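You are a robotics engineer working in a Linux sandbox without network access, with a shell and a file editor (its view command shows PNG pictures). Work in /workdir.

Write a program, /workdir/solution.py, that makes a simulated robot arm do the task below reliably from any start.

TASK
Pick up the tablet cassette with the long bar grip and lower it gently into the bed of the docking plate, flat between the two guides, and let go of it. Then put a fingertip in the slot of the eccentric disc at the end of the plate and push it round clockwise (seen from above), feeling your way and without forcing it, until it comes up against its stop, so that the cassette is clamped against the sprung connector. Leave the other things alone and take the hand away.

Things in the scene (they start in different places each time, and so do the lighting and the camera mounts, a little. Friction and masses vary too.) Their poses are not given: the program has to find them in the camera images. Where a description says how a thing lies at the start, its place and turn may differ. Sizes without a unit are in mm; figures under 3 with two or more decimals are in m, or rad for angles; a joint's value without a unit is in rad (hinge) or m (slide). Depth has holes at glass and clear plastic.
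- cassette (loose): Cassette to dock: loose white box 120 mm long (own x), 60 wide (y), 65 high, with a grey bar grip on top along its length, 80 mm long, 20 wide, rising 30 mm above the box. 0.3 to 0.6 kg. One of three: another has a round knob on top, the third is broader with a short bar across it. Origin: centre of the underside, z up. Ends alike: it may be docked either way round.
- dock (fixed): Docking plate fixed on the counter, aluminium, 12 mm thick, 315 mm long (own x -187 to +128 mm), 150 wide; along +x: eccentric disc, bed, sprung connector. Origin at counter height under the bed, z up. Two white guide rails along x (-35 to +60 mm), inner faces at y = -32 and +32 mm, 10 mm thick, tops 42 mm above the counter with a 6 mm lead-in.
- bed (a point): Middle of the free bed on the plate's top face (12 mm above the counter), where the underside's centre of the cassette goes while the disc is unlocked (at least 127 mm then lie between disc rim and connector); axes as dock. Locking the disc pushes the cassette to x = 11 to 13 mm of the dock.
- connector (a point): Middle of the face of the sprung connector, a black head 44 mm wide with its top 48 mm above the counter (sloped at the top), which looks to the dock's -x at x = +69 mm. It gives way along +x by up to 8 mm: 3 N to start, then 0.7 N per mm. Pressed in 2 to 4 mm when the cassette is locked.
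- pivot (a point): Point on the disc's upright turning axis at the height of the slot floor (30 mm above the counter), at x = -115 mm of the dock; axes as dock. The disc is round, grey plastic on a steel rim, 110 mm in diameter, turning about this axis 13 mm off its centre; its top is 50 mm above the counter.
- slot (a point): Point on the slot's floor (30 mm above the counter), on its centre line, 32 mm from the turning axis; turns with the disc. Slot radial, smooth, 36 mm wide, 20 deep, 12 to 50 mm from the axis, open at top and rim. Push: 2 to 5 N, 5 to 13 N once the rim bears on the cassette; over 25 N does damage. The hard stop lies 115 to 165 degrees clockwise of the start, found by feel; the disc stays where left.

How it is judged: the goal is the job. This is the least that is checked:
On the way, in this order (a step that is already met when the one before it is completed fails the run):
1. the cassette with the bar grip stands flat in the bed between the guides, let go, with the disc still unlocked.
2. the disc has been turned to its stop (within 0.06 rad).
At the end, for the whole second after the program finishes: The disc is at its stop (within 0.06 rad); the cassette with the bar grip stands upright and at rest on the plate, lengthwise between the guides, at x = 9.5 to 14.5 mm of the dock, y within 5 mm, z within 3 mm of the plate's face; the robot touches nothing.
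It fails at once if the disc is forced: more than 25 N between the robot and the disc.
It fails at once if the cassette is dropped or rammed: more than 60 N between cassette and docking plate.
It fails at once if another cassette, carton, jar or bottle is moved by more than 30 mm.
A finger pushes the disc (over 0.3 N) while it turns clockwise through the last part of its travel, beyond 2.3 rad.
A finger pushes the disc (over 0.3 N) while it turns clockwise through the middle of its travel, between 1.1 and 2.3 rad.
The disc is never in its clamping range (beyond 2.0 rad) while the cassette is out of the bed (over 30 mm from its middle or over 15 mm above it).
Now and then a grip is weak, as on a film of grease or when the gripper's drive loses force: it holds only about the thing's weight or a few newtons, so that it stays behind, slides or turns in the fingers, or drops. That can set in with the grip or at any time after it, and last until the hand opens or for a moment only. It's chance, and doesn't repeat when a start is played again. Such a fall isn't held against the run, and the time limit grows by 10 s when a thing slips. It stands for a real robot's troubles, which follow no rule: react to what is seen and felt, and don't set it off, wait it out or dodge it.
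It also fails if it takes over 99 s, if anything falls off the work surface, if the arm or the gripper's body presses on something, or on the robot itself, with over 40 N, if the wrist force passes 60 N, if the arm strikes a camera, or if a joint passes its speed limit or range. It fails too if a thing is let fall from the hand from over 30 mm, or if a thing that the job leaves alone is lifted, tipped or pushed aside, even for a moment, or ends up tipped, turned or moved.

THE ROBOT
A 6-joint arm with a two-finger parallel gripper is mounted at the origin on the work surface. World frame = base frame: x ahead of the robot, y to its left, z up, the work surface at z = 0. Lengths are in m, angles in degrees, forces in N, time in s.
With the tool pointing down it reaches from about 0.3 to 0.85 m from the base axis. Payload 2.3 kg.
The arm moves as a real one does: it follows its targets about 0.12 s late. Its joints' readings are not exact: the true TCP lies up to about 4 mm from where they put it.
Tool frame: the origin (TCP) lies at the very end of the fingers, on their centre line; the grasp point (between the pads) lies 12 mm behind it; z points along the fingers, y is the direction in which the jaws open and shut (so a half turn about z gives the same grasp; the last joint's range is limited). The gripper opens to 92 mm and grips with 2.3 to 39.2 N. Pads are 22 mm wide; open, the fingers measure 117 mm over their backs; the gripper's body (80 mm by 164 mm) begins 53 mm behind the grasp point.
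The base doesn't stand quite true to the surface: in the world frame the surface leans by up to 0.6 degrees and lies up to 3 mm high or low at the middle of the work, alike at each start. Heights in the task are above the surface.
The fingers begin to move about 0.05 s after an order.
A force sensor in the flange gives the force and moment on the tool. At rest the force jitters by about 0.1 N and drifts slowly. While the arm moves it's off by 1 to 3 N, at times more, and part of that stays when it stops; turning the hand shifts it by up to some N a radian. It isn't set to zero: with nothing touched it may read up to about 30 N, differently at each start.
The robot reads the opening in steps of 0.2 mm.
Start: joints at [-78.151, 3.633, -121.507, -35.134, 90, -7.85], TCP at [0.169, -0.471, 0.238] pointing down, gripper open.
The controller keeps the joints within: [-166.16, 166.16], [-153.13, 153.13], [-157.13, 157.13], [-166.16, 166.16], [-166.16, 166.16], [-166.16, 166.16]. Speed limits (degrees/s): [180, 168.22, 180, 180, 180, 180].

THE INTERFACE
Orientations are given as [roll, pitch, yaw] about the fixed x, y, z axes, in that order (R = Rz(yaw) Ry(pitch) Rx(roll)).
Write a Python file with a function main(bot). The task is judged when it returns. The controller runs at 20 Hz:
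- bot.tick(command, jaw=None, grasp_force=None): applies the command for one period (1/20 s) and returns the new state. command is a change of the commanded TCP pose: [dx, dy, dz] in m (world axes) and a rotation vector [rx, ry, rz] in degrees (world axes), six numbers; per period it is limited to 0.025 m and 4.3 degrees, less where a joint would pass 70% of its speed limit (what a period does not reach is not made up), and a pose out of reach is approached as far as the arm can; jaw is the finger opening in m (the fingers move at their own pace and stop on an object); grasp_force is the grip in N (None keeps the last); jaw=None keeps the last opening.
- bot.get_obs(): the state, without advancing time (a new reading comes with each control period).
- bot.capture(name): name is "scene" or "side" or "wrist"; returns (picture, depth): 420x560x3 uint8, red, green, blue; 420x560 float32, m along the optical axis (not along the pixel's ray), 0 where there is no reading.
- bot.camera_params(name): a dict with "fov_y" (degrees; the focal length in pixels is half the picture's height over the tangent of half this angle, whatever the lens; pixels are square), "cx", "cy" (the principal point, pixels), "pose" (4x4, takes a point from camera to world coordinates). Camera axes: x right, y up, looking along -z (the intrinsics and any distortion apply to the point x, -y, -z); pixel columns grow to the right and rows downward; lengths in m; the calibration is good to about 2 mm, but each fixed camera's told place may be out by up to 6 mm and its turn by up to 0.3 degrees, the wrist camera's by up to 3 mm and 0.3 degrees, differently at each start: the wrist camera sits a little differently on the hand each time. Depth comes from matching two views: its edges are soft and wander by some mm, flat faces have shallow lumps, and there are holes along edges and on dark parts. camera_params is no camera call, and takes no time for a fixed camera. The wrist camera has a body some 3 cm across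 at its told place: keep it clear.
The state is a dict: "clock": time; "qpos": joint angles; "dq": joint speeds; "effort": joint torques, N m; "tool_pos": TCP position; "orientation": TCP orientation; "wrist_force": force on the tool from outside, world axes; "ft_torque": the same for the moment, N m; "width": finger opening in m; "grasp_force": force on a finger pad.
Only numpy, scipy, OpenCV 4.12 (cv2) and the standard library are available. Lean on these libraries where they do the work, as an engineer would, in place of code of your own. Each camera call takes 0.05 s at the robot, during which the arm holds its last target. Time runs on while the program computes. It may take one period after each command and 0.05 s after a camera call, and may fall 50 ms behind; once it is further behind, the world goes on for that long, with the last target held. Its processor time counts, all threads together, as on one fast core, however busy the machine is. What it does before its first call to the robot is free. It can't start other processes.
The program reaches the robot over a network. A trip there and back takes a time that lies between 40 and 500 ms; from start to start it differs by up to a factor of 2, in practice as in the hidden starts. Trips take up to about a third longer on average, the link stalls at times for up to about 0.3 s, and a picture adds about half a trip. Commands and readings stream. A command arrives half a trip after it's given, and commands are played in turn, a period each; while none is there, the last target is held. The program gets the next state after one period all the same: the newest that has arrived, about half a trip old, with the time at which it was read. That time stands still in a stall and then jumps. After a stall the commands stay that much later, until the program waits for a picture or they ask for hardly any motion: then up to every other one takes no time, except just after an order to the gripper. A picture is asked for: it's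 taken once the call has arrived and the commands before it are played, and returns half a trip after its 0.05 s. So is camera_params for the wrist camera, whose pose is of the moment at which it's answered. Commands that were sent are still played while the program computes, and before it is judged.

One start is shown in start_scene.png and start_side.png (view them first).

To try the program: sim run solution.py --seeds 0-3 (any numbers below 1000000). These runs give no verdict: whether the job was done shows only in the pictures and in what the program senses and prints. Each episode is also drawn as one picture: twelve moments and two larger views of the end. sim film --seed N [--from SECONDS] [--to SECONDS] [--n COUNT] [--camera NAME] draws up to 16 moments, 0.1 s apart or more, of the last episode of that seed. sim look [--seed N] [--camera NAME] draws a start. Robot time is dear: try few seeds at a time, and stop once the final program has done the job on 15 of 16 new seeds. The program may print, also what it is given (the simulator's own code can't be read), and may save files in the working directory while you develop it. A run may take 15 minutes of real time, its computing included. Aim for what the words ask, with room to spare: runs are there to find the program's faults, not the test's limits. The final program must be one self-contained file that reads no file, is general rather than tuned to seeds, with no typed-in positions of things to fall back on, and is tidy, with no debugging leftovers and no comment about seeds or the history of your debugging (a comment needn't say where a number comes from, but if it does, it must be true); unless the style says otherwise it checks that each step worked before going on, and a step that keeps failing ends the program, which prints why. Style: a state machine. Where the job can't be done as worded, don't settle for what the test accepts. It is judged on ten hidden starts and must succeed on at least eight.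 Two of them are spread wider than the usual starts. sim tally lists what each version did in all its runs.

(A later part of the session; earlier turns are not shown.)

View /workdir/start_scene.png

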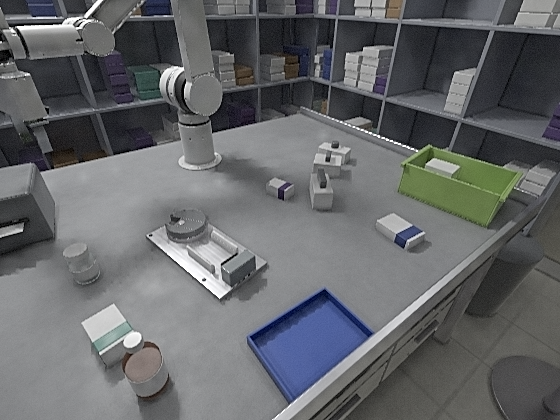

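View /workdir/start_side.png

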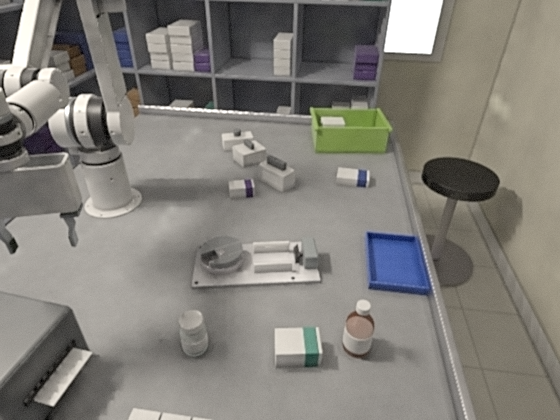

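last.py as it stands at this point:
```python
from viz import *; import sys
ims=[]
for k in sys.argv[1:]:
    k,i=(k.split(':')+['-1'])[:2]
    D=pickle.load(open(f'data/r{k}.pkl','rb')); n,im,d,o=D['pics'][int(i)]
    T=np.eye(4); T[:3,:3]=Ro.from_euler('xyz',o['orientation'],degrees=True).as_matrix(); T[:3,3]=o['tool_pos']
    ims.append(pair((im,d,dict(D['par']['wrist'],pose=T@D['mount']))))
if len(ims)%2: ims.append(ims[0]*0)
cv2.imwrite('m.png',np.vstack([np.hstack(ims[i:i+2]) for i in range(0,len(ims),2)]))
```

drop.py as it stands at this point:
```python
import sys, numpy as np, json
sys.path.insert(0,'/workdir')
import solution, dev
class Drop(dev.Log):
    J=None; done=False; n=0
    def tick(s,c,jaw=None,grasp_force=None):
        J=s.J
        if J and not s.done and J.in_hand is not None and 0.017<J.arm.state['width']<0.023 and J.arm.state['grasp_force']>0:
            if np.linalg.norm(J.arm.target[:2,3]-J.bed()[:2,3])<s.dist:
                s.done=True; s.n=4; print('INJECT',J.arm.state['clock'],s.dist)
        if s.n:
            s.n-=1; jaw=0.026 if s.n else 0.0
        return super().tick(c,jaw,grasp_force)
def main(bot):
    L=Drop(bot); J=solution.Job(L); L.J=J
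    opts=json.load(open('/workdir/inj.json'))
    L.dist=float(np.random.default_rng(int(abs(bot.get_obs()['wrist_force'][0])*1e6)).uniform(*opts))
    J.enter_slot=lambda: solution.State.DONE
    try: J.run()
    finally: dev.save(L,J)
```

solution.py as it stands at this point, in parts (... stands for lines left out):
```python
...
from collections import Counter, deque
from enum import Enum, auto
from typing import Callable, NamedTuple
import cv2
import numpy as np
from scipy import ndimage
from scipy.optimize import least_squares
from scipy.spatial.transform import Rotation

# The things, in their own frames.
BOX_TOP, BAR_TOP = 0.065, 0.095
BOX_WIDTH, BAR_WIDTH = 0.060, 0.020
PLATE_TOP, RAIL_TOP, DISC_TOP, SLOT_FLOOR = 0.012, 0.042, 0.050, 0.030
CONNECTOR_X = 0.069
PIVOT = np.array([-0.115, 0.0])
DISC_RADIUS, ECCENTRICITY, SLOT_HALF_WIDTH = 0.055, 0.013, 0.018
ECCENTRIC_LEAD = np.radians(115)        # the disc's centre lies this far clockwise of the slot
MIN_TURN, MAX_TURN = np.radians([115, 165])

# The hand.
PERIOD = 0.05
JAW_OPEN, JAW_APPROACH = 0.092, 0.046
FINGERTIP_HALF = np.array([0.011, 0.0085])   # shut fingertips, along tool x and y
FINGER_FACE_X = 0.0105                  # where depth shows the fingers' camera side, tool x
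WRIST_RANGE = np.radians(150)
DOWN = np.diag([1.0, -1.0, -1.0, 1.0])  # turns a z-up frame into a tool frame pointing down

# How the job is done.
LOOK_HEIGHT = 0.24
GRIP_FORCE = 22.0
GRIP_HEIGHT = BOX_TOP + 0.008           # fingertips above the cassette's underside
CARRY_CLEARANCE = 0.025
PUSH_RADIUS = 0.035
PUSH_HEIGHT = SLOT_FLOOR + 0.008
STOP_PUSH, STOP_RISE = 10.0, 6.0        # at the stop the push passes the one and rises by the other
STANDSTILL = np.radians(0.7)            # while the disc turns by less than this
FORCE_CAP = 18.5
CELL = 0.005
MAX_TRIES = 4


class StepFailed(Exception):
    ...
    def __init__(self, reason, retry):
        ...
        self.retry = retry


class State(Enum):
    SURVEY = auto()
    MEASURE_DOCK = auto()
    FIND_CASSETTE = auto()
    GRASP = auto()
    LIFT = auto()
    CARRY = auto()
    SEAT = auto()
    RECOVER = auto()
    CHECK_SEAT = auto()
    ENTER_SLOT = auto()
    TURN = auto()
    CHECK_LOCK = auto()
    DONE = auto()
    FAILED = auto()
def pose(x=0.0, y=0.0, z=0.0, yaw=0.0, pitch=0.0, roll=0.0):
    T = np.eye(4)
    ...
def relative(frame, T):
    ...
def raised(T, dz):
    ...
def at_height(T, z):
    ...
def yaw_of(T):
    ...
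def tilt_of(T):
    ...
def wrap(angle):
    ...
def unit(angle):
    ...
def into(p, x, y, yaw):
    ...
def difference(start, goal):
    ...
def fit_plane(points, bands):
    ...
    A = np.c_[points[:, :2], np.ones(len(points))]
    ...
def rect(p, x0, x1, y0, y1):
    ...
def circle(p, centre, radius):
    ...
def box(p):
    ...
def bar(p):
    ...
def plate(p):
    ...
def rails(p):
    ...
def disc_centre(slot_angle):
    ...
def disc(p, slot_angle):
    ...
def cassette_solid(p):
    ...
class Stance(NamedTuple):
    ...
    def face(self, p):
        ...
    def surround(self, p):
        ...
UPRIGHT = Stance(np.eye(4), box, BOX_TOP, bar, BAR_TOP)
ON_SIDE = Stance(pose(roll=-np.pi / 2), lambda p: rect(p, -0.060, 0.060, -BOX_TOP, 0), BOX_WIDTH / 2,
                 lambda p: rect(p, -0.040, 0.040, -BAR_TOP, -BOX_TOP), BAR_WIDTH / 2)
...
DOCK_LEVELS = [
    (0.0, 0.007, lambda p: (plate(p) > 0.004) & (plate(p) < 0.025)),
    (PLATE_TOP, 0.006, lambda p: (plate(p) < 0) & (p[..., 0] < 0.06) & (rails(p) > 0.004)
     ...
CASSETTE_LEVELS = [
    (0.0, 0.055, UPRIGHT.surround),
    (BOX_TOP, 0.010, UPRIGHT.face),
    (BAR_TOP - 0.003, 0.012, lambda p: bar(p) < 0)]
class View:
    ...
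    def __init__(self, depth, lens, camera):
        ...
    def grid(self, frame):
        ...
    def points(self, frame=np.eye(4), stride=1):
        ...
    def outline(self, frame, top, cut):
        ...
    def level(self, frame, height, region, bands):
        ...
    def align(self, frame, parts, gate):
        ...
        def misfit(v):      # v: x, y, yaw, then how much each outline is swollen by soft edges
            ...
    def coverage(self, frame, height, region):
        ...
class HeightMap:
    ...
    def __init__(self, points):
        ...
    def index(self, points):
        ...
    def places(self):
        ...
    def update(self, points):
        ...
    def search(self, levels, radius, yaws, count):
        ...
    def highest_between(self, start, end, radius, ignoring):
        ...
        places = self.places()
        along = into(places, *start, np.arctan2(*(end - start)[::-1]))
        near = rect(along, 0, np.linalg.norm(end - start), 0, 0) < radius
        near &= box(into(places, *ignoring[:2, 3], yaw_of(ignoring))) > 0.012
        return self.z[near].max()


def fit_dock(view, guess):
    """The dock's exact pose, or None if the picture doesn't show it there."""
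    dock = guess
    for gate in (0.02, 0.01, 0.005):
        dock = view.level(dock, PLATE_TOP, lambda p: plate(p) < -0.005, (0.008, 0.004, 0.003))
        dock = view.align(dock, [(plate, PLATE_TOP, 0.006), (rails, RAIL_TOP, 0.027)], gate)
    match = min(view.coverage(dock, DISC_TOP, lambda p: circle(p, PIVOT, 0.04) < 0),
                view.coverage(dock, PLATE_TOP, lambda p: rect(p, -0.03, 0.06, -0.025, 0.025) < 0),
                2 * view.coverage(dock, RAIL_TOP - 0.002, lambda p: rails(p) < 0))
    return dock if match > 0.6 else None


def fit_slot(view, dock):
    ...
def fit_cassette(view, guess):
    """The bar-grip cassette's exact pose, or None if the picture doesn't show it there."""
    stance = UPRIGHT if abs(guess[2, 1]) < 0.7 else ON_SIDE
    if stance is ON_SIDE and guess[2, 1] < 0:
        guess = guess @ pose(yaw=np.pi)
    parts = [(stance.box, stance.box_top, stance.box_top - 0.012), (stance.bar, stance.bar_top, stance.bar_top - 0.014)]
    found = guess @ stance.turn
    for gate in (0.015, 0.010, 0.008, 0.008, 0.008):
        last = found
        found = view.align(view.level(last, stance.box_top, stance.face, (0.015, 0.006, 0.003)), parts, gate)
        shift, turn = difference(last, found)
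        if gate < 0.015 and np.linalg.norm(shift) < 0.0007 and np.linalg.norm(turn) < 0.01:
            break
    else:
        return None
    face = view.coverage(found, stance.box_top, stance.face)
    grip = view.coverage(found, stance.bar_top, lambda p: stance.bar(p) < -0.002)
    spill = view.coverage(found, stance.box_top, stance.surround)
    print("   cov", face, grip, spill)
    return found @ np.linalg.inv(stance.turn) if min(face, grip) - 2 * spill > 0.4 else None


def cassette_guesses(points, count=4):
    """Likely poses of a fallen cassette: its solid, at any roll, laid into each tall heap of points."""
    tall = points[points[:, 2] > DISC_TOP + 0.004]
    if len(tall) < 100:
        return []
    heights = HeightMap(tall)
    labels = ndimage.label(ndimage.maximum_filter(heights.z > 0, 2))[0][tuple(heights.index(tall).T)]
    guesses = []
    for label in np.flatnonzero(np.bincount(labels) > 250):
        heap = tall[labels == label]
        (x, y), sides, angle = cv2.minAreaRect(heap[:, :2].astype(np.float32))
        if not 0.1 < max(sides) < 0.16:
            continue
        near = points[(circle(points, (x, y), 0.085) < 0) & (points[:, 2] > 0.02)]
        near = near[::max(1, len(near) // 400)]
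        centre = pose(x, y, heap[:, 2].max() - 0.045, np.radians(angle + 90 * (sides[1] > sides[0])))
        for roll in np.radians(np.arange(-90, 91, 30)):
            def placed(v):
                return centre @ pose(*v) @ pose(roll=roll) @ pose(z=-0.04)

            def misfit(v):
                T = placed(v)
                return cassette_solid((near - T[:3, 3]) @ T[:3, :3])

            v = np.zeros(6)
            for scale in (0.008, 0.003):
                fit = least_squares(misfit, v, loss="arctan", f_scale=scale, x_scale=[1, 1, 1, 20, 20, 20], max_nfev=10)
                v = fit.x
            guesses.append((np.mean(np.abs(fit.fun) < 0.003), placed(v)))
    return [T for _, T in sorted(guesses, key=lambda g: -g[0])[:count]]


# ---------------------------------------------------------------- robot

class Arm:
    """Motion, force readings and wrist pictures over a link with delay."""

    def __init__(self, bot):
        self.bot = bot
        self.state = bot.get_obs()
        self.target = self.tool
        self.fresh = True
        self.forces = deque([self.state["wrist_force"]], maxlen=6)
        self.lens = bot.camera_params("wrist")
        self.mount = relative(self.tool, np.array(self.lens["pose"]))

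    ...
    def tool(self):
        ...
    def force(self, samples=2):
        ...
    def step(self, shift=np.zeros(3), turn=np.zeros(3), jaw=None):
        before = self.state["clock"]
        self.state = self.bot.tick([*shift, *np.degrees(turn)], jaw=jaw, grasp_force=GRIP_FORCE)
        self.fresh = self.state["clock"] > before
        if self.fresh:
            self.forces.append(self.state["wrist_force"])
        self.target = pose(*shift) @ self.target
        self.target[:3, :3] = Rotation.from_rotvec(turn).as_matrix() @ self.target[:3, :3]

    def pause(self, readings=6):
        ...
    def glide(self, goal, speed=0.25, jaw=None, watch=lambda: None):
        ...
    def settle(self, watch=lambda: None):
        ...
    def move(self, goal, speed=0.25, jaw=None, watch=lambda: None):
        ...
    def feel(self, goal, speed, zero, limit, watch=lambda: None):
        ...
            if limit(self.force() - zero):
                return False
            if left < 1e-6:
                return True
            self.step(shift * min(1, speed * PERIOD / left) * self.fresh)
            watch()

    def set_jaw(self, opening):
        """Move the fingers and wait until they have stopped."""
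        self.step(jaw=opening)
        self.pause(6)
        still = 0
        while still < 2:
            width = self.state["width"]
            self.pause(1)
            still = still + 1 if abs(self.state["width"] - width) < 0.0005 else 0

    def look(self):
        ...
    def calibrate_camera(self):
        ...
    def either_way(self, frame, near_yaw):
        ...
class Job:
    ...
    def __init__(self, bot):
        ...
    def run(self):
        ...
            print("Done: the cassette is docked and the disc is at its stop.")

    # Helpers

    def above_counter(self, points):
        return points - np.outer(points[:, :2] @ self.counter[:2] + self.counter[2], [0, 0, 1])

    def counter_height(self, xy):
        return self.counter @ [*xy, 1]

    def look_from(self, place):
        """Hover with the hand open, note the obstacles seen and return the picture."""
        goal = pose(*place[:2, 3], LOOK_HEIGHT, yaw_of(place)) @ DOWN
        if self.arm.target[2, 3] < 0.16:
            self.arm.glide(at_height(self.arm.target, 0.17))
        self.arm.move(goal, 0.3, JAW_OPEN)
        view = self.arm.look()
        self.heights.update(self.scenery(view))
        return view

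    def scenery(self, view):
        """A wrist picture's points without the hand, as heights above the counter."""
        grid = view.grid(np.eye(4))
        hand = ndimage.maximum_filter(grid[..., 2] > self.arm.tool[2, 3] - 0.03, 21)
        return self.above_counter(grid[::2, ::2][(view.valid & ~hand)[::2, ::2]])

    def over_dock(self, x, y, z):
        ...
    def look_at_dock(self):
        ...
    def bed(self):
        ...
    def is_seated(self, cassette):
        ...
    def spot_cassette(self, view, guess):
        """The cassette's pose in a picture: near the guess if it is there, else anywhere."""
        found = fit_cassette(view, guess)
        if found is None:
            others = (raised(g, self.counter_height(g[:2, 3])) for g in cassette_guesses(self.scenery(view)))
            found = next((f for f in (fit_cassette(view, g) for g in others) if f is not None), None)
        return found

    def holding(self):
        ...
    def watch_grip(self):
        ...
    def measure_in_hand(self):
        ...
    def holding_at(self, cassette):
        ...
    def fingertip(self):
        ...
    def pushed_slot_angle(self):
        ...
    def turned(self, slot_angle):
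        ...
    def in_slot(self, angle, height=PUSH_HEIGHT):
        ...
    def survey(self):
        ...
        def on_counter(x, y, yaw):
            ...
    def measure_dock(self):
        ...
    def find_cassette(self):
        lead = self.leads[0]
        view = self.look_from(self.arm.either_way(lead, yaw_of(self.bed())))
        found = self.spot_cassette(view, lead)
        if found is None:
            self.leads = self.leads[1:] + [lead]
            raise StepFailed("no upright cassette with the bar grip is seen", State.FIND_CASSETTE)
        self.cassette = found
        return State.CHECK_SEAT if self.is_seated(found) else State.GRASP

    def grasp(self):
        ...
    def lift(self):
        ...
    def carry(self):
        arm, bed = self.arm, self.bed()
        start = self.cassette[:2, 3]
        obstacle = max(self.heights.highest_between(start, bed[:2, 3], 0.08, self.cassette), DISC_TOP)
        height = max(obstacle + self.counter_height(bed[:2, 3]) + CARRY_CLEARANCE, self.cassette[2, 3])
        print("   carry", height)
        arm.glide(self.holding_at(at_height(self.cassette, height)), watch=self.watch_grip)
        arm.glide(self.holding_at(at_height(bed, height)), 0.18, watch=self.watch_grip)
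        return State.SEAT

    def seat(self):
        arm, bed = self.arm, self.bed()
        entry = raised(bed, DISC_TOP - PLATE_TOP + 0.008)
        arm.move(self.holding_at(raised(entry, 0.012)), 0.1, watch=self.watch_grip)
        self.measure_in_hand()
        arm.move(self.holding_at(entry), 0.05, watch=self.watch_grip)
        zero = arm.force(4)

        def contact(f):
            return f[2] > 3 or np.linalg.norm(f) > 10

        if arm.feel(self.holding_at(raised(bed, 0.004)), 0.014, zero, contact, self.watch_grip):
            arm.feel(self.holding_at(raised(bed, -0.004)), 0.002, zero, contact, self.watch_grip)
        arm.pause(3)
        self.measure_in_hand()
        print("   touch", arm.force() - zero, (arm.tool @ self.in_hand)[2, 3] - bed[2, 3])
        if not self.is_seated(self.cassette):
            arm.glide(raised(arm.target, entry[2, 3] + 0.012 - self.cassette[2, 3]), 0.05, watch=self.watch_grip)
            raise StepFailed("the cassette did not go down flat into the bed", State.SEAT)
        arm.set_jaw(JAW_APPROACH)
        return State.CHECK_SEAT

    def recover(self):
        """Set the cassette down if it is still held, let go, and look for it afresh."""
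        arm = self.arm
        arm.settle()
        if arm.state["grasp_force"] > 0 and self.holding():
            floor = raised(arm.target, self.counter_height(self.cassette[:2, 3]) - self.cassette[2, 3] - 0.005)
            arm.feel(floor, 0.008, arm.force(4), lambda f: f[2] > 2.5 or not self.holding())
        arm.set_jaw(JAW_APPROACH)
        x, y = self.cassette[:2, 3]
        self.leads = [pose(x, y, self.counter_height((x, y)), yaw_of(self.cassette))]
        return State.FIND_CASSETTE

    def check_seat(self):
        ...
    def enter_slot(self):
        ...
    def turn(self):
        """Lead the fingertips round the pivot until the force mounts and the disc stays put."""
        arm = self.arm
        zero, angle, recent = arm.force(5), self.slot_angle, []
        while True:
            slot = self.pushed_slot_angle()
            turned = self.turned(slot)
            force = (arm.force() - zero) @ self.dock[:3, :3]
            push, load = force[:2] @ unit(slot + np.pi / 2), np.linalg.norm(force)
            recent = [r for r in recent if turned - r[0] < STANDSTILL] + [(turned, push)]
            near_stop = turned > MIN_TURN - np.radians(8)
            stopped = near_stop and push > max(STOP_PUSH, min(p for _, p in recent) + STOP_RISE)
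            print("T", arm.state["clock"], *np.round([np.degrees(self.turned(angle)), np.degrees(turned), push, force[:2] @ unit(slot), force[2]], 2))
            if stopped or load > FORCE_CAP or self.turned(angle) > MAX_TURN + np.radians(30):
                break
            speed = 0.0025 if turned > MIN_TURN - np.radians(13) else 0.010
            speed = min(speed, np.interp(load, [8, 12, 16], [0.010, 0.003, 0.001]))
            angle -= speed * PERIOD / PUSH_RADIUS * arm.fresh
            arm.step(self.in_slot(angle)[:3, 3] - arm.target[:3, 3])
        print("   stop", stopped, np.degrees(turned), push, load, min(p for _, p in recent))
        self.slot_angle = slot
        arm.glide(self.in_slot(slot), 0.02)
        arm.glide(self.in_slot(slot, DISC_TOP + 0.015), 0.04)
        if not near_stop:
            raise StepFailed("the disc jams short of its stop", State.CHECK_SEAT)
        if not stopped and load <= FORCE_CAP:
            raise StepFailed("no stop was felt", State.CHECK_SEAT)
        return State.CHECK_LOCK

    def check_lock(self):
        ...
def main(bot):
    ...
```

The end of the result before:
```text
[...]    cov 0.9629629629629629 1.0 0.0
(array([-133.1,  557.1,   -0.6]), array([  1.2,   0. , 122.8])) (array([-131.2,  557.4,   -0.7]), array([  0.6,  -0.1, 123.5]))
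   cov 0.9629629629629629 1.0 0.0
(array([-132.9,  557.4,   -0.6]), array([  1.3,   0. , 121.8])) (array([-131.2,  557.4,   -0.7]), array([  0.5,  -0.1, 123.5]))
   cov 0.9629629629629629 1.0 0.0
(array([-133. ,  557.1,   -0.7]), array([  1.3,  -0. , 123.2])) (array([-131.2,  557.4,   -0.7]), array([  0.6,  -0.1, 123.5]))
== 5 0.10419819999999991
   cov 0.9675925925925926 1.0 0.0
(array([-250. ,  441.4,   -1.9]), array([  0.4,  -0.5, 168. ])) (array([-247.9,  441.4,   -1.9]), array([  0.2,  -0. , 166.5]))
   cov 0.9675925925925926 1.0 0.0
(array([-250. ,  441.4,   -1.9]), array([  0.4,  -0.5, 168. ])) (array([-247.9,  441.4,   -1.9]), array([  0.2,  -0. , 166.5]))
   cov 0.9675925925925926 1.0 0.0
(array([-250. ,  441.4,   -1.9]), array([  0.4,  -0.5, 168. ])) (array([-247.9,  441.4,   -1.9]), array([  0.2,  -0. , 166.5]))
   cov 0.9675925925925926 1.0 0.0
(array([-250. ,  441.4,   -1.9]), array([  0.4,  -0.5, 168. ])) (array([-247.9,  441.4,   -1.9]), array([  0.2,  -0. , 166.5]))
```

```bash
cd /workdir; python3 - <<'E'
s=open('solution.py').read()
def rep(a,b,new):
    global s
    i=s.index(a); j=s.index(b,i); s=s[:i]+new+s[j:]
def sub(a,b):
    global s
    assert s.count(a)==1,a; s=s.replace(a,b)
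sub("if min(face, grip) - 2 * spill > 0.4 else","if face > 0.4 and grip > 0.65 and spill < 0.1 else")
sub("0.1 < max(sides) < 0.16","0.1 < max(sides) < 0.18")
sub("count=4):","count=5):")
sub("    GRASP = auto()","    STAND_UP = auto()\n    GRASP = auto()")
sub("GRIP_FORCE = 22.0\n","GRIP_FORCE, FIRM_GRIP_FORCE = 22.0, 39.0\n")
sub("        self.fresh = True\n","        self.fresh = True           # whether the last period brought a new reading\n        self.grip_force = GRIP_FORCE\n")
sub("grasp_force=GRIP_FORCE)","grasp_force=self.grip_force)")
sub('''    def set_jaw(self, opening):
        """Move the fingers and wait until they have stopped."""
''','''    def set_jaw(self, opening, force=GRIP_FORCE):
        """Move the fingers and wait until they have stopped."""
        self.grip_force = force
''')
sub("        return self.above_counter(grid[::2, ::2][(view.valid & ~hand)[::2, ::2]])","        return grid[::2, ::2][(view.valid & ~hand)[::2, ::2]]")
sub("without the hand, as heights above the counter.","without the hand.")
sub("self.heights.update(self.scenery(view))","self.heights.update(self.above_counter(self.scenery(view)))")
sub("cassette_guesses(self.scenery(view)))","cassette_guesses(self.above_counter(self.scenery(view))))")
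sub("            others = (raised(g, self.counter_height(g[:2, 3])) for g in cassette_guesses(self.above_counter(self.scenery(view))))\n",
"            guesses = cassette_guesses(self.above_counter(self.scenery(view)))\n            others = (raised(g, self.counter_height(g[:2, 3])) for g in guesses)\n")
rep("        return points - np.outer(points[:, :2] @ self.counter","    def counter_height",'''        """Points with z counted from the counter, as that lies in their own picture."""
        points = points - np.outer(points[:, :2] @ self.counter[:2] + self.counter[2], [0, 0, 1])
        return points - np.outer(np.c_[points[:, :2], np.ones(len(points))] @ fit_plane(points[::5], (0.008, 0.004)), [0, 0, 1])

''')
sub('''

def fit_dock(''','''
    def free_spot(self, near, radius):
        """The nearest place within easy reach with bare counter all round it, or None."""
        blocked = (self.z > 0.015) | ~ndimage.binary_closing(self.z > -1, iterations=2)
        places = self.places()
        free = (ndimage.distance_transform_edt(~blocked) * CELL > radius) & (np.abs(circle(places, (0, 0), 0.52)) < 0.12)
        return min(places[free], key=lambda xy: np.linalg.norm(xy - near), default=None)


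def fit_dock(''')
sub('''        return State.CHECK_SEAT if self.is_seated(found) else State.GRASP
''','''        if self.is_seated(found):
            return State.CHECK_SEAT
        return State.GRASP if abs(found[2, 1]) < np.sin(MAX_ROLL) else State.STAND_UP

    def stand_up(self):
        """Take a fallen cassette by the two ends of its bar and stand it on a free spot."""
        arm = self.arm
        view = self.look_from(arm.either_way(self.cassette @ pose(z=0.06), yaw_of(arm.tool)))
        found = fit_cassette(view, self.cassette)
        if found is None:
            raise StepFailed("the fallen cassette is not seen from above", State.RECOVER)
        self.cassette = found = found if found[2, 1] > 0 else found @ pose(yaw=np.pi)
        spot = self.heights.free_spot(found[:2, 3], 0.09)
        roll, things = tilt_of(found), self.scenery(view)
        grips = [found @ pose(z=0.084, roll=-min(roll - lean, MAX_HAND_TILT)) @ pose(z=-0.012, yaw=-np.pi / 2)
                 for lean in np.radians([30, 15, 0])]
        grips = [arm.either_way(g, yaw_of(g)) @ DOWN for g in grips]
        grip = next((g for g in grips if room_for_hand(g, things)), None)
        print("   stand", np.degrees(roll), spot, [room_for_hand(g, things) for g in grips])
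        if grip is None or spot is None:
            raise StepFailed("there is no room to stand the fallen cassette up", State.FAILED)

        self.in_hand = relative(grip, found)
        arm.move(raised(grip @ pose(z=-0.06), 0.04), jaw=JAW_OPEN)
        arm.move(grip @ pose(z=-0.04))
        if not arm.feel(grip, 0.025, arm.force(4), lambda f: np.linalg.norm(f) > 6):
            raise StepFailed("the fingers met something on the way to the bar", State.RECOVER)
        arm.settle()
        arm.set_jaw(0.0, FIRM_GRIP_FORCE)
        if abs(arm.state["width"] - BAR_LENGTH) > 0.005:
            raise StepFailed("the fingers did not close on the bar's ends", State.RECOVER)

        standing = pose(*spot, self.counter_height(spot), np.arctan2(spot[1], spot[0]))
        standing = min((standing, standing @ pose(yaw=np.pi)), key=lambda T: abs(wrap(yaw_of(T) - yaw_of(found))))
        height = self.heights.highest_between(found[:2, 3], spot, 0.12, found) + 0.11
        arm.glide(at_height(arm.target, height), 0.12, watch=self.watch_grip)
        arm.glide(at_height(self.holding_at(standing), height), 0.15, watch=self.watch_grip)
        arm.move(self.holding_at(raised(standing, 0.012)), 0.12, watch=self.watch_grip)
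        arm.feel(self.holding_at(raised(standing, -0.015)), 0.006, arm.force(4), lambda f: f[2] > 2.5, self.watch_grip)
        arm.set_jaw(JAW_OPEN)
        arm.glide(raised(arm.target, 0.05))
        self.leads = [standing]
        return State.FIND_CASSETTE
''')
sub('''

# ---------------------------------------------------------------- robot''','''

def room_for_hand(tool, points):
    """Whether the open hand can come to `tool` along its fingers without meeting the points."""
    x, y, z = np.abs(points - tool[:3, 3]).T * 0 + ((points - tool[:3, 3]) @ tool[:3, :3]).T
    fingers = (np.abs(x) < 0.013) & (np.abs(np.abs(y) - 0.053) < 0.008) & (z < 0.003)
    body = (np.abs(x) < 0.045) & (np.abs(y) < 0.095) & (z < -0.060)
    return np.count_nonzero(fingers | body) < 10


# ---------------------------------------------------------------- robot''')
sub("np.abs(points - tool[:3, 3]).T * 0 + ","")
sub("BOX_WIDTH, BAR_WIDTH = 0.060, 0.020","BOX_WIDTH, BAR_WIDTH, BAR_LENGTH = 0.060, 0.020, 0.080")
sub("CARRY_CLEARANCE = 0.025\n","CARRY_CLEARANCE = 0.025\nMAX_ROLL = np.radians(35)               # a cassette rolled further than this is stood up first\nMAX_HAND_TILT = np.radians(65)\n")
sub("        arm.set_jaw(JAW_APPROACH)\n        x, y","        arm.set_jaw(np.clip(arm.state[\"width\"] + 0.02, JAW_APPROACH, JAW_OPEN))\n        x, y")
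sub("+ CARRY_CLEARANCE, self.cassette[2, 3])","+ CARRY_CLEARANCE, self.cassette[2, 3])\n        height += 0.06 * np.sin(tilt_of(self.cassette))")
sub("no upright cassette with the bar grip is seen","the cassette with the bar grip is not seen")
sub("        zero, angle, recent = arm.force(5), self.slot_angle, []\n","""        zero, angle, recent = arm.force(5), self.slot_angle, []
        earliest = max(MIN_TURN, self.turned(ECCENTRIC_LEAD + CLAMP_ANGLE))
""")
sub("near_stop = turned > MIN_TURN -","near_stop = turned > earliest -")
sub("0.0025 if turned > MIN_TURN -","0.0025 if turned > earliest -")
sub("MIN_TURN, MAX_TURN =","CLAMP_ANGLE = np.radians(32)            # locked, the disc's centre lies within this of the dock's x\nMIN_TURN, MAX_TURN =")
open('solution.py','w').write(s)
E
sim run drop.py --seeds 9-12 > o.txt; grep -v '^ *T \|cov' o.txt
```

```text
seed 9: ran (21.97 s, 1.44 s of it while the program computed)
  peaks (forces smoothed over 0.04 s; joint_speed as a share of its limit): {'wrist_N': 4.97, 'joint_speed': 0.35}
  printed:
      0.0 s  SURVEY
    cal 0.010520995 0.0021905843
       0.70282215 [ 0.545 -0.096  0.14 ] [[0.472, 0.355, 0.334, 0.419], [0.381, 0.475, -0.416, 0.0], [0.254, 0.78, 0.484, 0.0]]
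      0.2 s  MEASURE_DOCK
       dock [ 0.55385174 -0.09694676 -0.00121378] [  9.34752234 -70.12238553]
      3.8 s  FIND_CASSETTE
       seat? [-119.4  455.8   -0.9] [17.154811    0.32659327]
      7.7 s  GRASP
     11.7 s  LIFT
       hand [-0.2  0.3 71.4] [-0.18222043  0.14820993 -0.06897224] 0.019844
     12.9 s  CARRY
       carry 0.10510713009883581
    INJECT 15.7833 0.05659220621216557
             CARRY failed: the cassette has left the fingers
     16.2 s  RECOVER
     17.3 s  FIND_CASSETTE
       seat? [-38.6 129.3  29.5] [-179.58393637   89.66361836]
     18.6 s  STAND_UP
       stand 89.77342486684974 [ 0.58004686 -0.23601167] [np.False_, np.False_, np.False_]
             STAND_UP failed: there is no room to stand the fallen cassette up
    Giving up: there is no room to stand the fallen cassette up
    log 15
seed 10: ran (61.23 s, 1.87 s of it while the program computed)
  peaks (forces smoothed over 0.04 s; joint_speed as a share of its limit): {'wrist_N': 6.13, 'joint_speed': 0.57}
  printed:
      0.0 s  SURVEY
    cal 0.0086393505 -0.0008766949
       0.7242772 [ 0.555 -0.176  6.004] [[0.771, 0.56, 0.289, 2.094], [0.372, 0.485, -0.411, 2.723], [0.31, 0.425, -0.656, 0.0]]
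      0.3 s  MEASURE_DOCK
       dock [ 0.55263163 -0.18159181 -0.00490439] [ -12.17443064 -102.07101326]
      5.2 s  FIND_CASSETTE
       seat? [-92.4 454.2  -3. ] [129.29487173   0.40582775]
      9.1 s  GRASP
     13.2 s  LIFT
       hand [-0.2 -0.2 71.3] [ 0.09573811  0.24428804 -0.0735655 ] 0.019844
     14.3 s  CARRY
       carry 0.10565498903611095
    INJECT 17.0833 0.07454604574163365
             CARRY failed: the cassette has left the fingers
     17.5 s  RECOVER
     18.7 s  FIND_CASSETTE
       seat? [-35.7 118.   29.7] [168.9518472   89.98691468]
     20.1 s  STAND_UP
       stand 89.65740880541831 [0.48013346 0.11371671] [np.True_, np.True_, np.True_]
     37.1 s  FIND_CASSETTE
       seat? [-133.   277.4   -1.6] [-154.2391123     0.22468782]
     41.0 s  GRASP
     45.1 s  LIFT
       hand [ 0.3  0.  71.4] [-0.03656718  0.10954391 -0.2541095 ] 0.019844
     46.4 s  CARRY
       carry 0.07586675165705585
     48.9 s  SEAT
       hand [ 0.3 -0.  71.4] [-0.02758291  0.09589803 -0.20066041] 0.019844
       hand [-0.  -0.1 71.4] [ 0.0843861   0.23273675 -0.02087229] 0.019844
       touch [-1.42934005  0.70886434  6.71689187] 0.0007292852926474736
       seat? [ 0.1  0.  12.7] [0.18299283 0.45622243]
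     57.4 s  CHECK_SEAT
       seat? [ 0.8  0.7 12. ] [0.39169743 0.21648417]
       slot -102.01316406923976
     59.8 s  ENTER_SLOT
    Done: the cassette is docked and the disc is at its stop.
    log 16
seed 11: ran (57.48 s, 1.75 s of it while the program computed)
  peaks (forces smoothed over 0.04 s; joint_speed as a share of its limit): {'wrist_N': 5.73, 'joint_speed': 0.55}
  printed:
      0.0 s  SURVEY
    cal 0.008260986 0.001682207
       0.7243801 [ 0.575 -0.032  6.004] [[0.555, 0.32, 0.283, 2.304], [0.374, 0.435, -0.662, 0.0], [0.341, 0.445, -0.447, 0.0]]
      0.2 s  MEASURE_DOCK
       dock [ 0.57919681 -0.03554717 -0.00288934] [ -16.20990444 -132.3417169 ]
      5.4 s  FIND_CASSETTE
       seat? [-338.2  236.    -1.1] [143.34847123   0.29786718]
      7.5 s  GRASP
     11.7 s  LIFT
       hand [-0.7  0.2 71.8] [0.01177903 0.23783753 0.07564106] 0.019844
     12.9 s  CARRY
       carry 0.10669618598158526
    INJECT 15.5917 0.053316974931978095
             CARRY failed: the cassette has left the fingers
     16.0 s  RECOVER
     17.1 s  FIND_CASSETTE
       seat? [-4.7 27.5 38. ] [-0.1473512  59.40551725]
     18.4 s  STAND_UP
       stand 59.34376247771127 [0.62002059 0.10335898] [np.True_, np.True_, np.True_]
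     34.4 s  FIND_CASSETTE
       seat? [ 1.400e+00  1.467e+02 -1.000e-01] [25.78305293  0.19206744]
     38.0 s  GRASP
     41.9 s  LIFT
       hand [-0.1  0.6 71.5] [-0.20276781  0.14794027  0.07492346] 0.019844
     43.0 s  CARRY
       carry 0.12102969700617873
     45.0 s  SEAT
       hand [ 0.1  0.4 71.5] [-0.16995896  0.12774476  0.03718891] 0.019844
       hand [-0.3  0.5 71.5] [-0.20855829  0.32405027  0.01027915] 0.019844
       touch [-1.26853775  0.47138775  6.24441308] -0.000187417539147125
       seat? [ 2.5 -0.1 11.8] [-0.02393273  0.3043714 ]
     53.8 s  CHECK_SEAT
       seat? [ 2.3 -0.5 11.7] [-0.32633595  0.10329065]
       slot -132.52508359251968
     56.0 s  ENTER_SLOT
    Done: the cassette is docked and the disc is at its stop.
    log 17
seed 12: ran (58.52 s, 1.68 s of it while the program computed)
  peaks (forces smoothed over 0.04 s; joint_speed as a share of its limit): {'wrist_N': 7.71, 'joint_speed': 0.43}
  printed:
      0.0 s  SURVEY
    cal 0.011482844 0.00091283023
       0.73628086 [ 0.555 -0.146  6.004] [[0.678, 0.415, 0.234, 2.723], [0.355, 0.49, -0.441, 0.0], [0.275, 0.79, 0.479, 0.0]]
      0.3 s  MEASURE_DOCK
       dock [ 0.55219605 -0.14710793 -0.0009114 ] [ -11.41541155 -120.73208137]
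      5.3 s  FIND_CASSETTE
       seat? [-216.8  348.7   -2.3] [170.39482571   0.20472486]
      7.5 s  GRASP
     11.7 s  LIFT
       hand [ 0.5 -0.4 71.4] [ 0.11809558  0.13578232 -0.20104857] 0.019844
     12.9 s  CARRY
       carry 0.07594157860469651
    INJECT 15.4833 0.041572054747616424
             CARRY failed: the cassette has left the fingers
     15.9 s  RECOVER
     17.0 s  FIND_CASSETTE
       seat? [-4.2 23.7 37.2] [ 0.41197326 56.51336604]
     19.0 s  STAND_UP
       stand 56.03805885589213 [ 0.58000462 -0.01054771] [np.True_, np.False_, np.True_]
     35.0 s  FIND_CASSETTE
       seat? [  2.4 140.6  -0.8] [10.32690725  0.2399751 ]
     38.7 s  GRASP
     42.7 s  LIFT
       hand [-0.  -0.1 71.3] [-0.01130293  0.19200987  0.00195527] 0.019844
     43.8 s  CARRY
       carry 0.12101804660821731
     45.8 s  SEAT
       hand [ 0.  -0.2 71.4] [-0.04431219  0.20797143  0.06242943] 0.019844
       hand [-0.3 -0.2 71.3] [0.10281422 0.33093116 0.14314438] 0.019844
       touch [-1.6364761  -0.2516678   6.24557137] 0.0003064772684759562
       seat? [ 1.4  0.  12.3] [0.06746491 0.41967223]
     54.7 s  CHECK_SEAT
       seat? [ 1.6  1.2 11.8] [-0.15836481  0.2301876 ]
       slot -122.87982964752595
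     57.0 s  ENTER_SLOT
    Done: the cassette is docked and the disc is at its stop.
    log 18
seed 9 drawn, picture: /workdir/pics/film_19_9.png
seed 10 drawn, picture: /workdir/pics/film_19_10.png
seed 11 drawn, picture: /workdir/pics/film_19_11.png
seed 12 drawn, picture: /workdir/pics/film_19_12.png
4 run
```

```bash
cd /workdir; sim film --seed 10 --from 20 --to 38 --n 16 --camera side; python3 last.py 15 16:6; ls -t pics | head -1
```

```text
picture: /workdir/pics/part_0_10.png
part_0_10.png
```

View /workdir/pics/part_0_10.png

View /workdir/m.png

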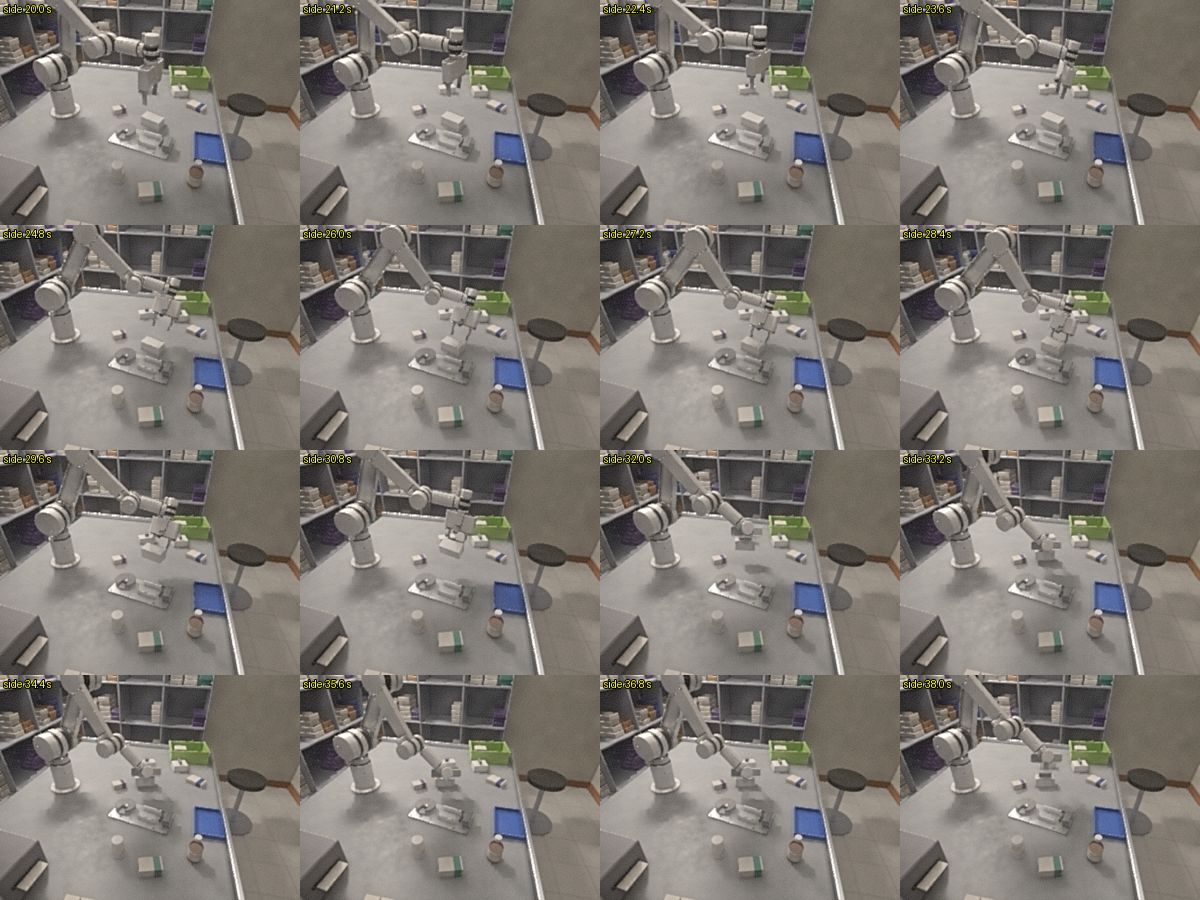

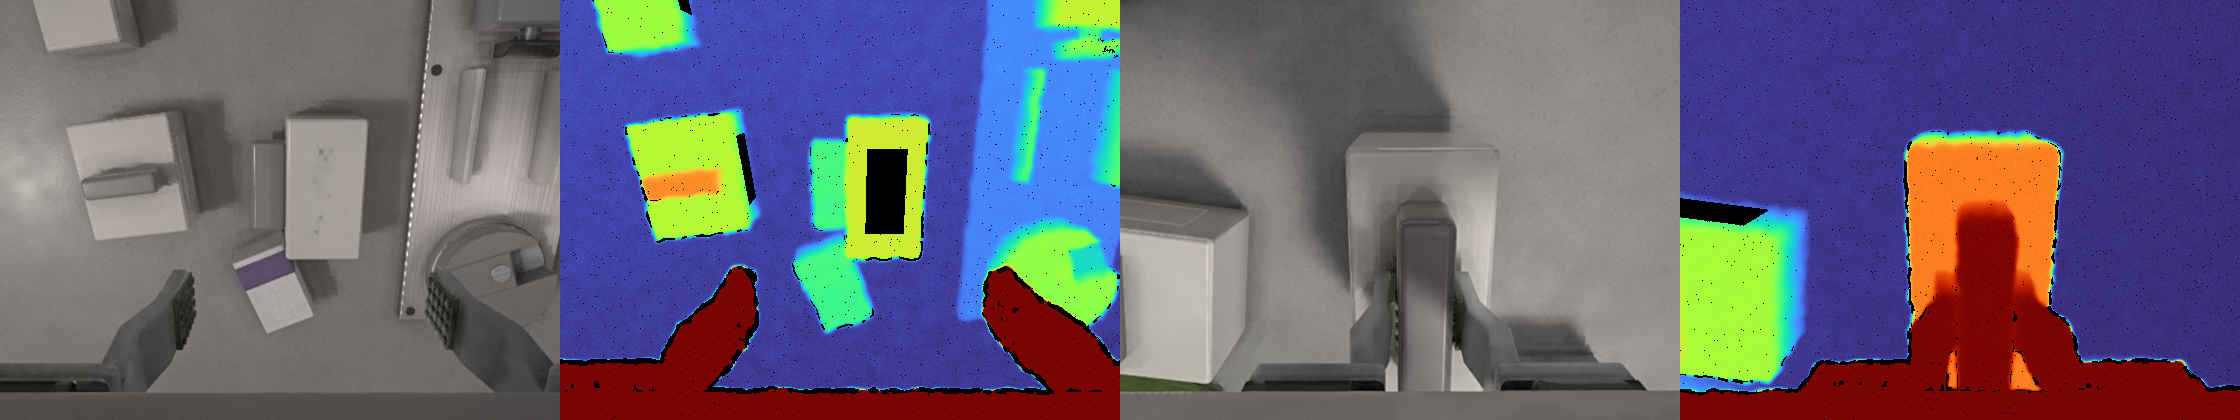

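```bash
cd /workdir; sed -i 's/free_spot(found\[:2, 3\], 0.09)/free_spot(found[:2, 3], 0.11)/' solution.py
cat > weak.py <<'E'
import sys, numpy as np, json
sys.path.insert(0,'/workdir')
import solution, dev
class W(dev.Log):
    J=None; done=False; n=0
    def tick(s,c,jaw=None,grasp_force=None):
        J=s.J
        if J and not s.done and J.in_hand is not None and 0.017<J.arm.state['width']<0.023 and J.arm.state['grasp_force']>0:
            t=J.arm.target
            if np.linalg.norm(t[:2,3]-J.bed()[:2,3])<0.004 and t[2,3]-J.bed()[2,3]<0.071+s.h:
                s.done=True; print('INJECT',J.arm.state['clock'],s.mode)
                if s.mode==0: J.in_hand=solution.pose(z=-0.01)@J.in_hand; J.arm.target=solution.raised(J.arm.target,0.01)
                else: s.n=s.len
        if s.n:
            s.n-=1; grasp_force=2.3
            if s.mode==2: jaw=0.024 if s.n else 0.0
            if jaw and jaw>0.03: s.n=0
        return super().tick(c,jaw,grasp_force)
def main(bot):
    L=W(bot); J=solution.Job(L); L.J=J
    key=round(bot.camera_params('scene')['fov_y'],3); print('key',key)
    import os
    k=0
    while True:
        try: os.mkdir(f'/workdir/data/lock{k}'); break
        except FileExistsError: k+=1
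    L.mode,L.h,L.len=json.load(open('/workdir/inj.json'))[k]
    J.enter_slot=lambda: solution.State.DONE
    try: J.run()
    finally: dev.save(L,J)
E
echo '[[0,0.03,0],[1,0.07,1000],[2,0.06,4]]' > inj.json; sim run weak.py --seeds 14-16 > o.txt; grep -v '^ *T \|cov' o.txt
```

```text
seed 14: ran (28.42 s, 1.22 s of it while the program computed)
  peaks (forces smoothed over 0.04 s; joint_speed as a share of its limit): {'wrist_N': 17.7, 'joint_speed': 0.35}
  printed:
    key 69.874
      0.0 s  SURVEY
    cal 0.009256259 0.0018455423
       0.7200952 [ 0.545 -0.224  0.14 ] [[0.633, 0.395, 0.281, 1.257], [0.305, 0.385, -0.409, 0.0], [0.27, 0.41, -0.659, 0.0]]
      0.2 s  MEASURE_DOCK
       dock [ 0.55600047 -0.22507575 -0.00132778] [ 12.23139977 -77.3778795 ]
      3.8 s  FIND_CASSETTE
       seat? [-47.4 528.   -3.3] [63.5741065   0.32136088]
      7.8 s  GRASP
     11.8 s  LIFT
       hand [-0.1  0.1 71.5] [-0.19181954  0.13441493 -0.00179671] 0.019844
     13.0 s  CARRY
       carry 0.07349739799691053
     16.8 s  SEAT
       hand [ 0.   0.1 71.6] [-0.11160519  0.05999473  0.18190599] 0.019844
    INJECT 19.775 0
       hand [-0.6 -0.8 71.5] [ 4.78156766e-01  2.63454104e-01 -2.79651417e-04] 0.019844
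       touch [-4.33081456  0.94201689 18.98723618] -0.00038007640814121876
       seat? [ 0.4 -1.1 11.6] [-0.18180478  0.25194309]
     23.1 s  CHECK_SEAT
       seat? [ 1.3 -0.6 11.7] [-0.20802114  0.20897407]
       slot -80.23132789847439
     27.0 s  ENTER_SLOT
    Done: the cassette is docked and the disc is at its stop.
    log 24
seed 15: ran (27.26 s, 1.18 s of it while the program computed)
  peaks (forces smoothed over 0.04 s; joint_speed as a share of its limit): {'wrist_N': 4.47, 'joint_speed': 0.43}
  printed:
    key 69.874
      0.0 s  SURVEY
    cal 0.010728827 -0.0015573539
       0.758033 [ 0.615 -0.105  6.004] [[0.79, 0.405, 0.11, 2.304], [0.327, 0.43, -0.43, 2.094], [0.234, 0.635, 0.655, 0.209]]
      0.2 s  MEASURE_DOCK
       dock [ 0.6123923  -0.10626865 -0.0008716 ] [ -15.78331215 -135.0480343 ]
      5.3 s  FIND_CASSETTE
       seat? [-257.4  150.4   -2.2] [1.4461420e+02 5.7841641e-02]
      7.3 s  GRASP
     11.5 s  LIFT
       hand [-0.2 -0.2 72. ] [ 0.03302952  0.26232977 -0.25430566] 0.019844
     12.7 s  CARRY
       carry 0.08142036519883812
     15.2 s  SEAT
    INJECT 15.375 1
       hand [-0.  -0.2 72.1] [-0.00925021  0.21770919 -0.46133243] 0.020008
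       hand [-1.1 -0.5 72.1] [ 0.24143442  0.73596721 -0.24387591] 0.020008
       touch [-1.21264879 -0.52829343  5.00727572] 0.0005102553833187841
       seat? [ 2.3  0.4 12.5] [0.20987037 0.40431422]
     23.6 s  CHECK_SEAT
       seat? [ 2.   1.  11.9] [0.45297759 0.05107063]
       slot -136.52538236827368
     25.8 s  ENTER_SLOT
    Done: the cassette is docked and the disc is at its stop.
    log 23
seed 16: ran (25.64 s, 1.5 s of it while the program computed)
  peaks (forces smoothed over 0.04 s; joint_speed as a share of its limit): {'wrist_N': 4.08, 'joint_speed': 0.32}
  printed:
    key 69.874
      0.0 s  SURVEY
    cal 0.008840423 0.000515271
       0.7335835 [ 0.58  -0.246  6.144] [[0.589, 0.56, 0.314, 1.047], [0.37, 0.535, -0.666, 0.0], [0.35, 0.435, -0.671, 0.0]]
      0.3 s  MEASURE_DOCK
       dock [ 0.58212568 -0.2473056  -0.00105594] [ -5.43967344 -95.86081941]
      5.2 s  FIND_CASSETTE
       seat? [-76.5 564.4  -1.6] [63.57500224  0.3206884 ]
      9.4 s  GRASP
     13.4 s  LIFT
       hand [-0.5  0.2 71.4] [-0.16734561  0.23123035 -0.07566094] 0.019844
     14.6 s  CARRY
       carry 0.08040413573514706
     18.7 s  SEAT
    INJECT 19.0667 2
             SEAT failed: the cassette is not seen in the fingers
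     19.7 s  RECOVER
     21.0 s  FIND_CASSETTE
       seat? [-9.   2.3 11.9] [-0.07270178  0.04094155]
     23.0 s  CHECK_SEAT
       seat? [-9.7  2.3 11.7] [0.42051926 0.05915792]
       slot -95.40791688653208
     24.2 s  ENTER_SLOT
    Done: the cassette is docked and the disc is at its stop.
    log 22
seed 14 drawn, picture: /workdir/pics/film_22_14.png
seed 15 drawn, picture: /workdir/pics/film_22_15.png
seed 16 drawn, picture: /workdir/pics/film_22_16.png
3 run
```

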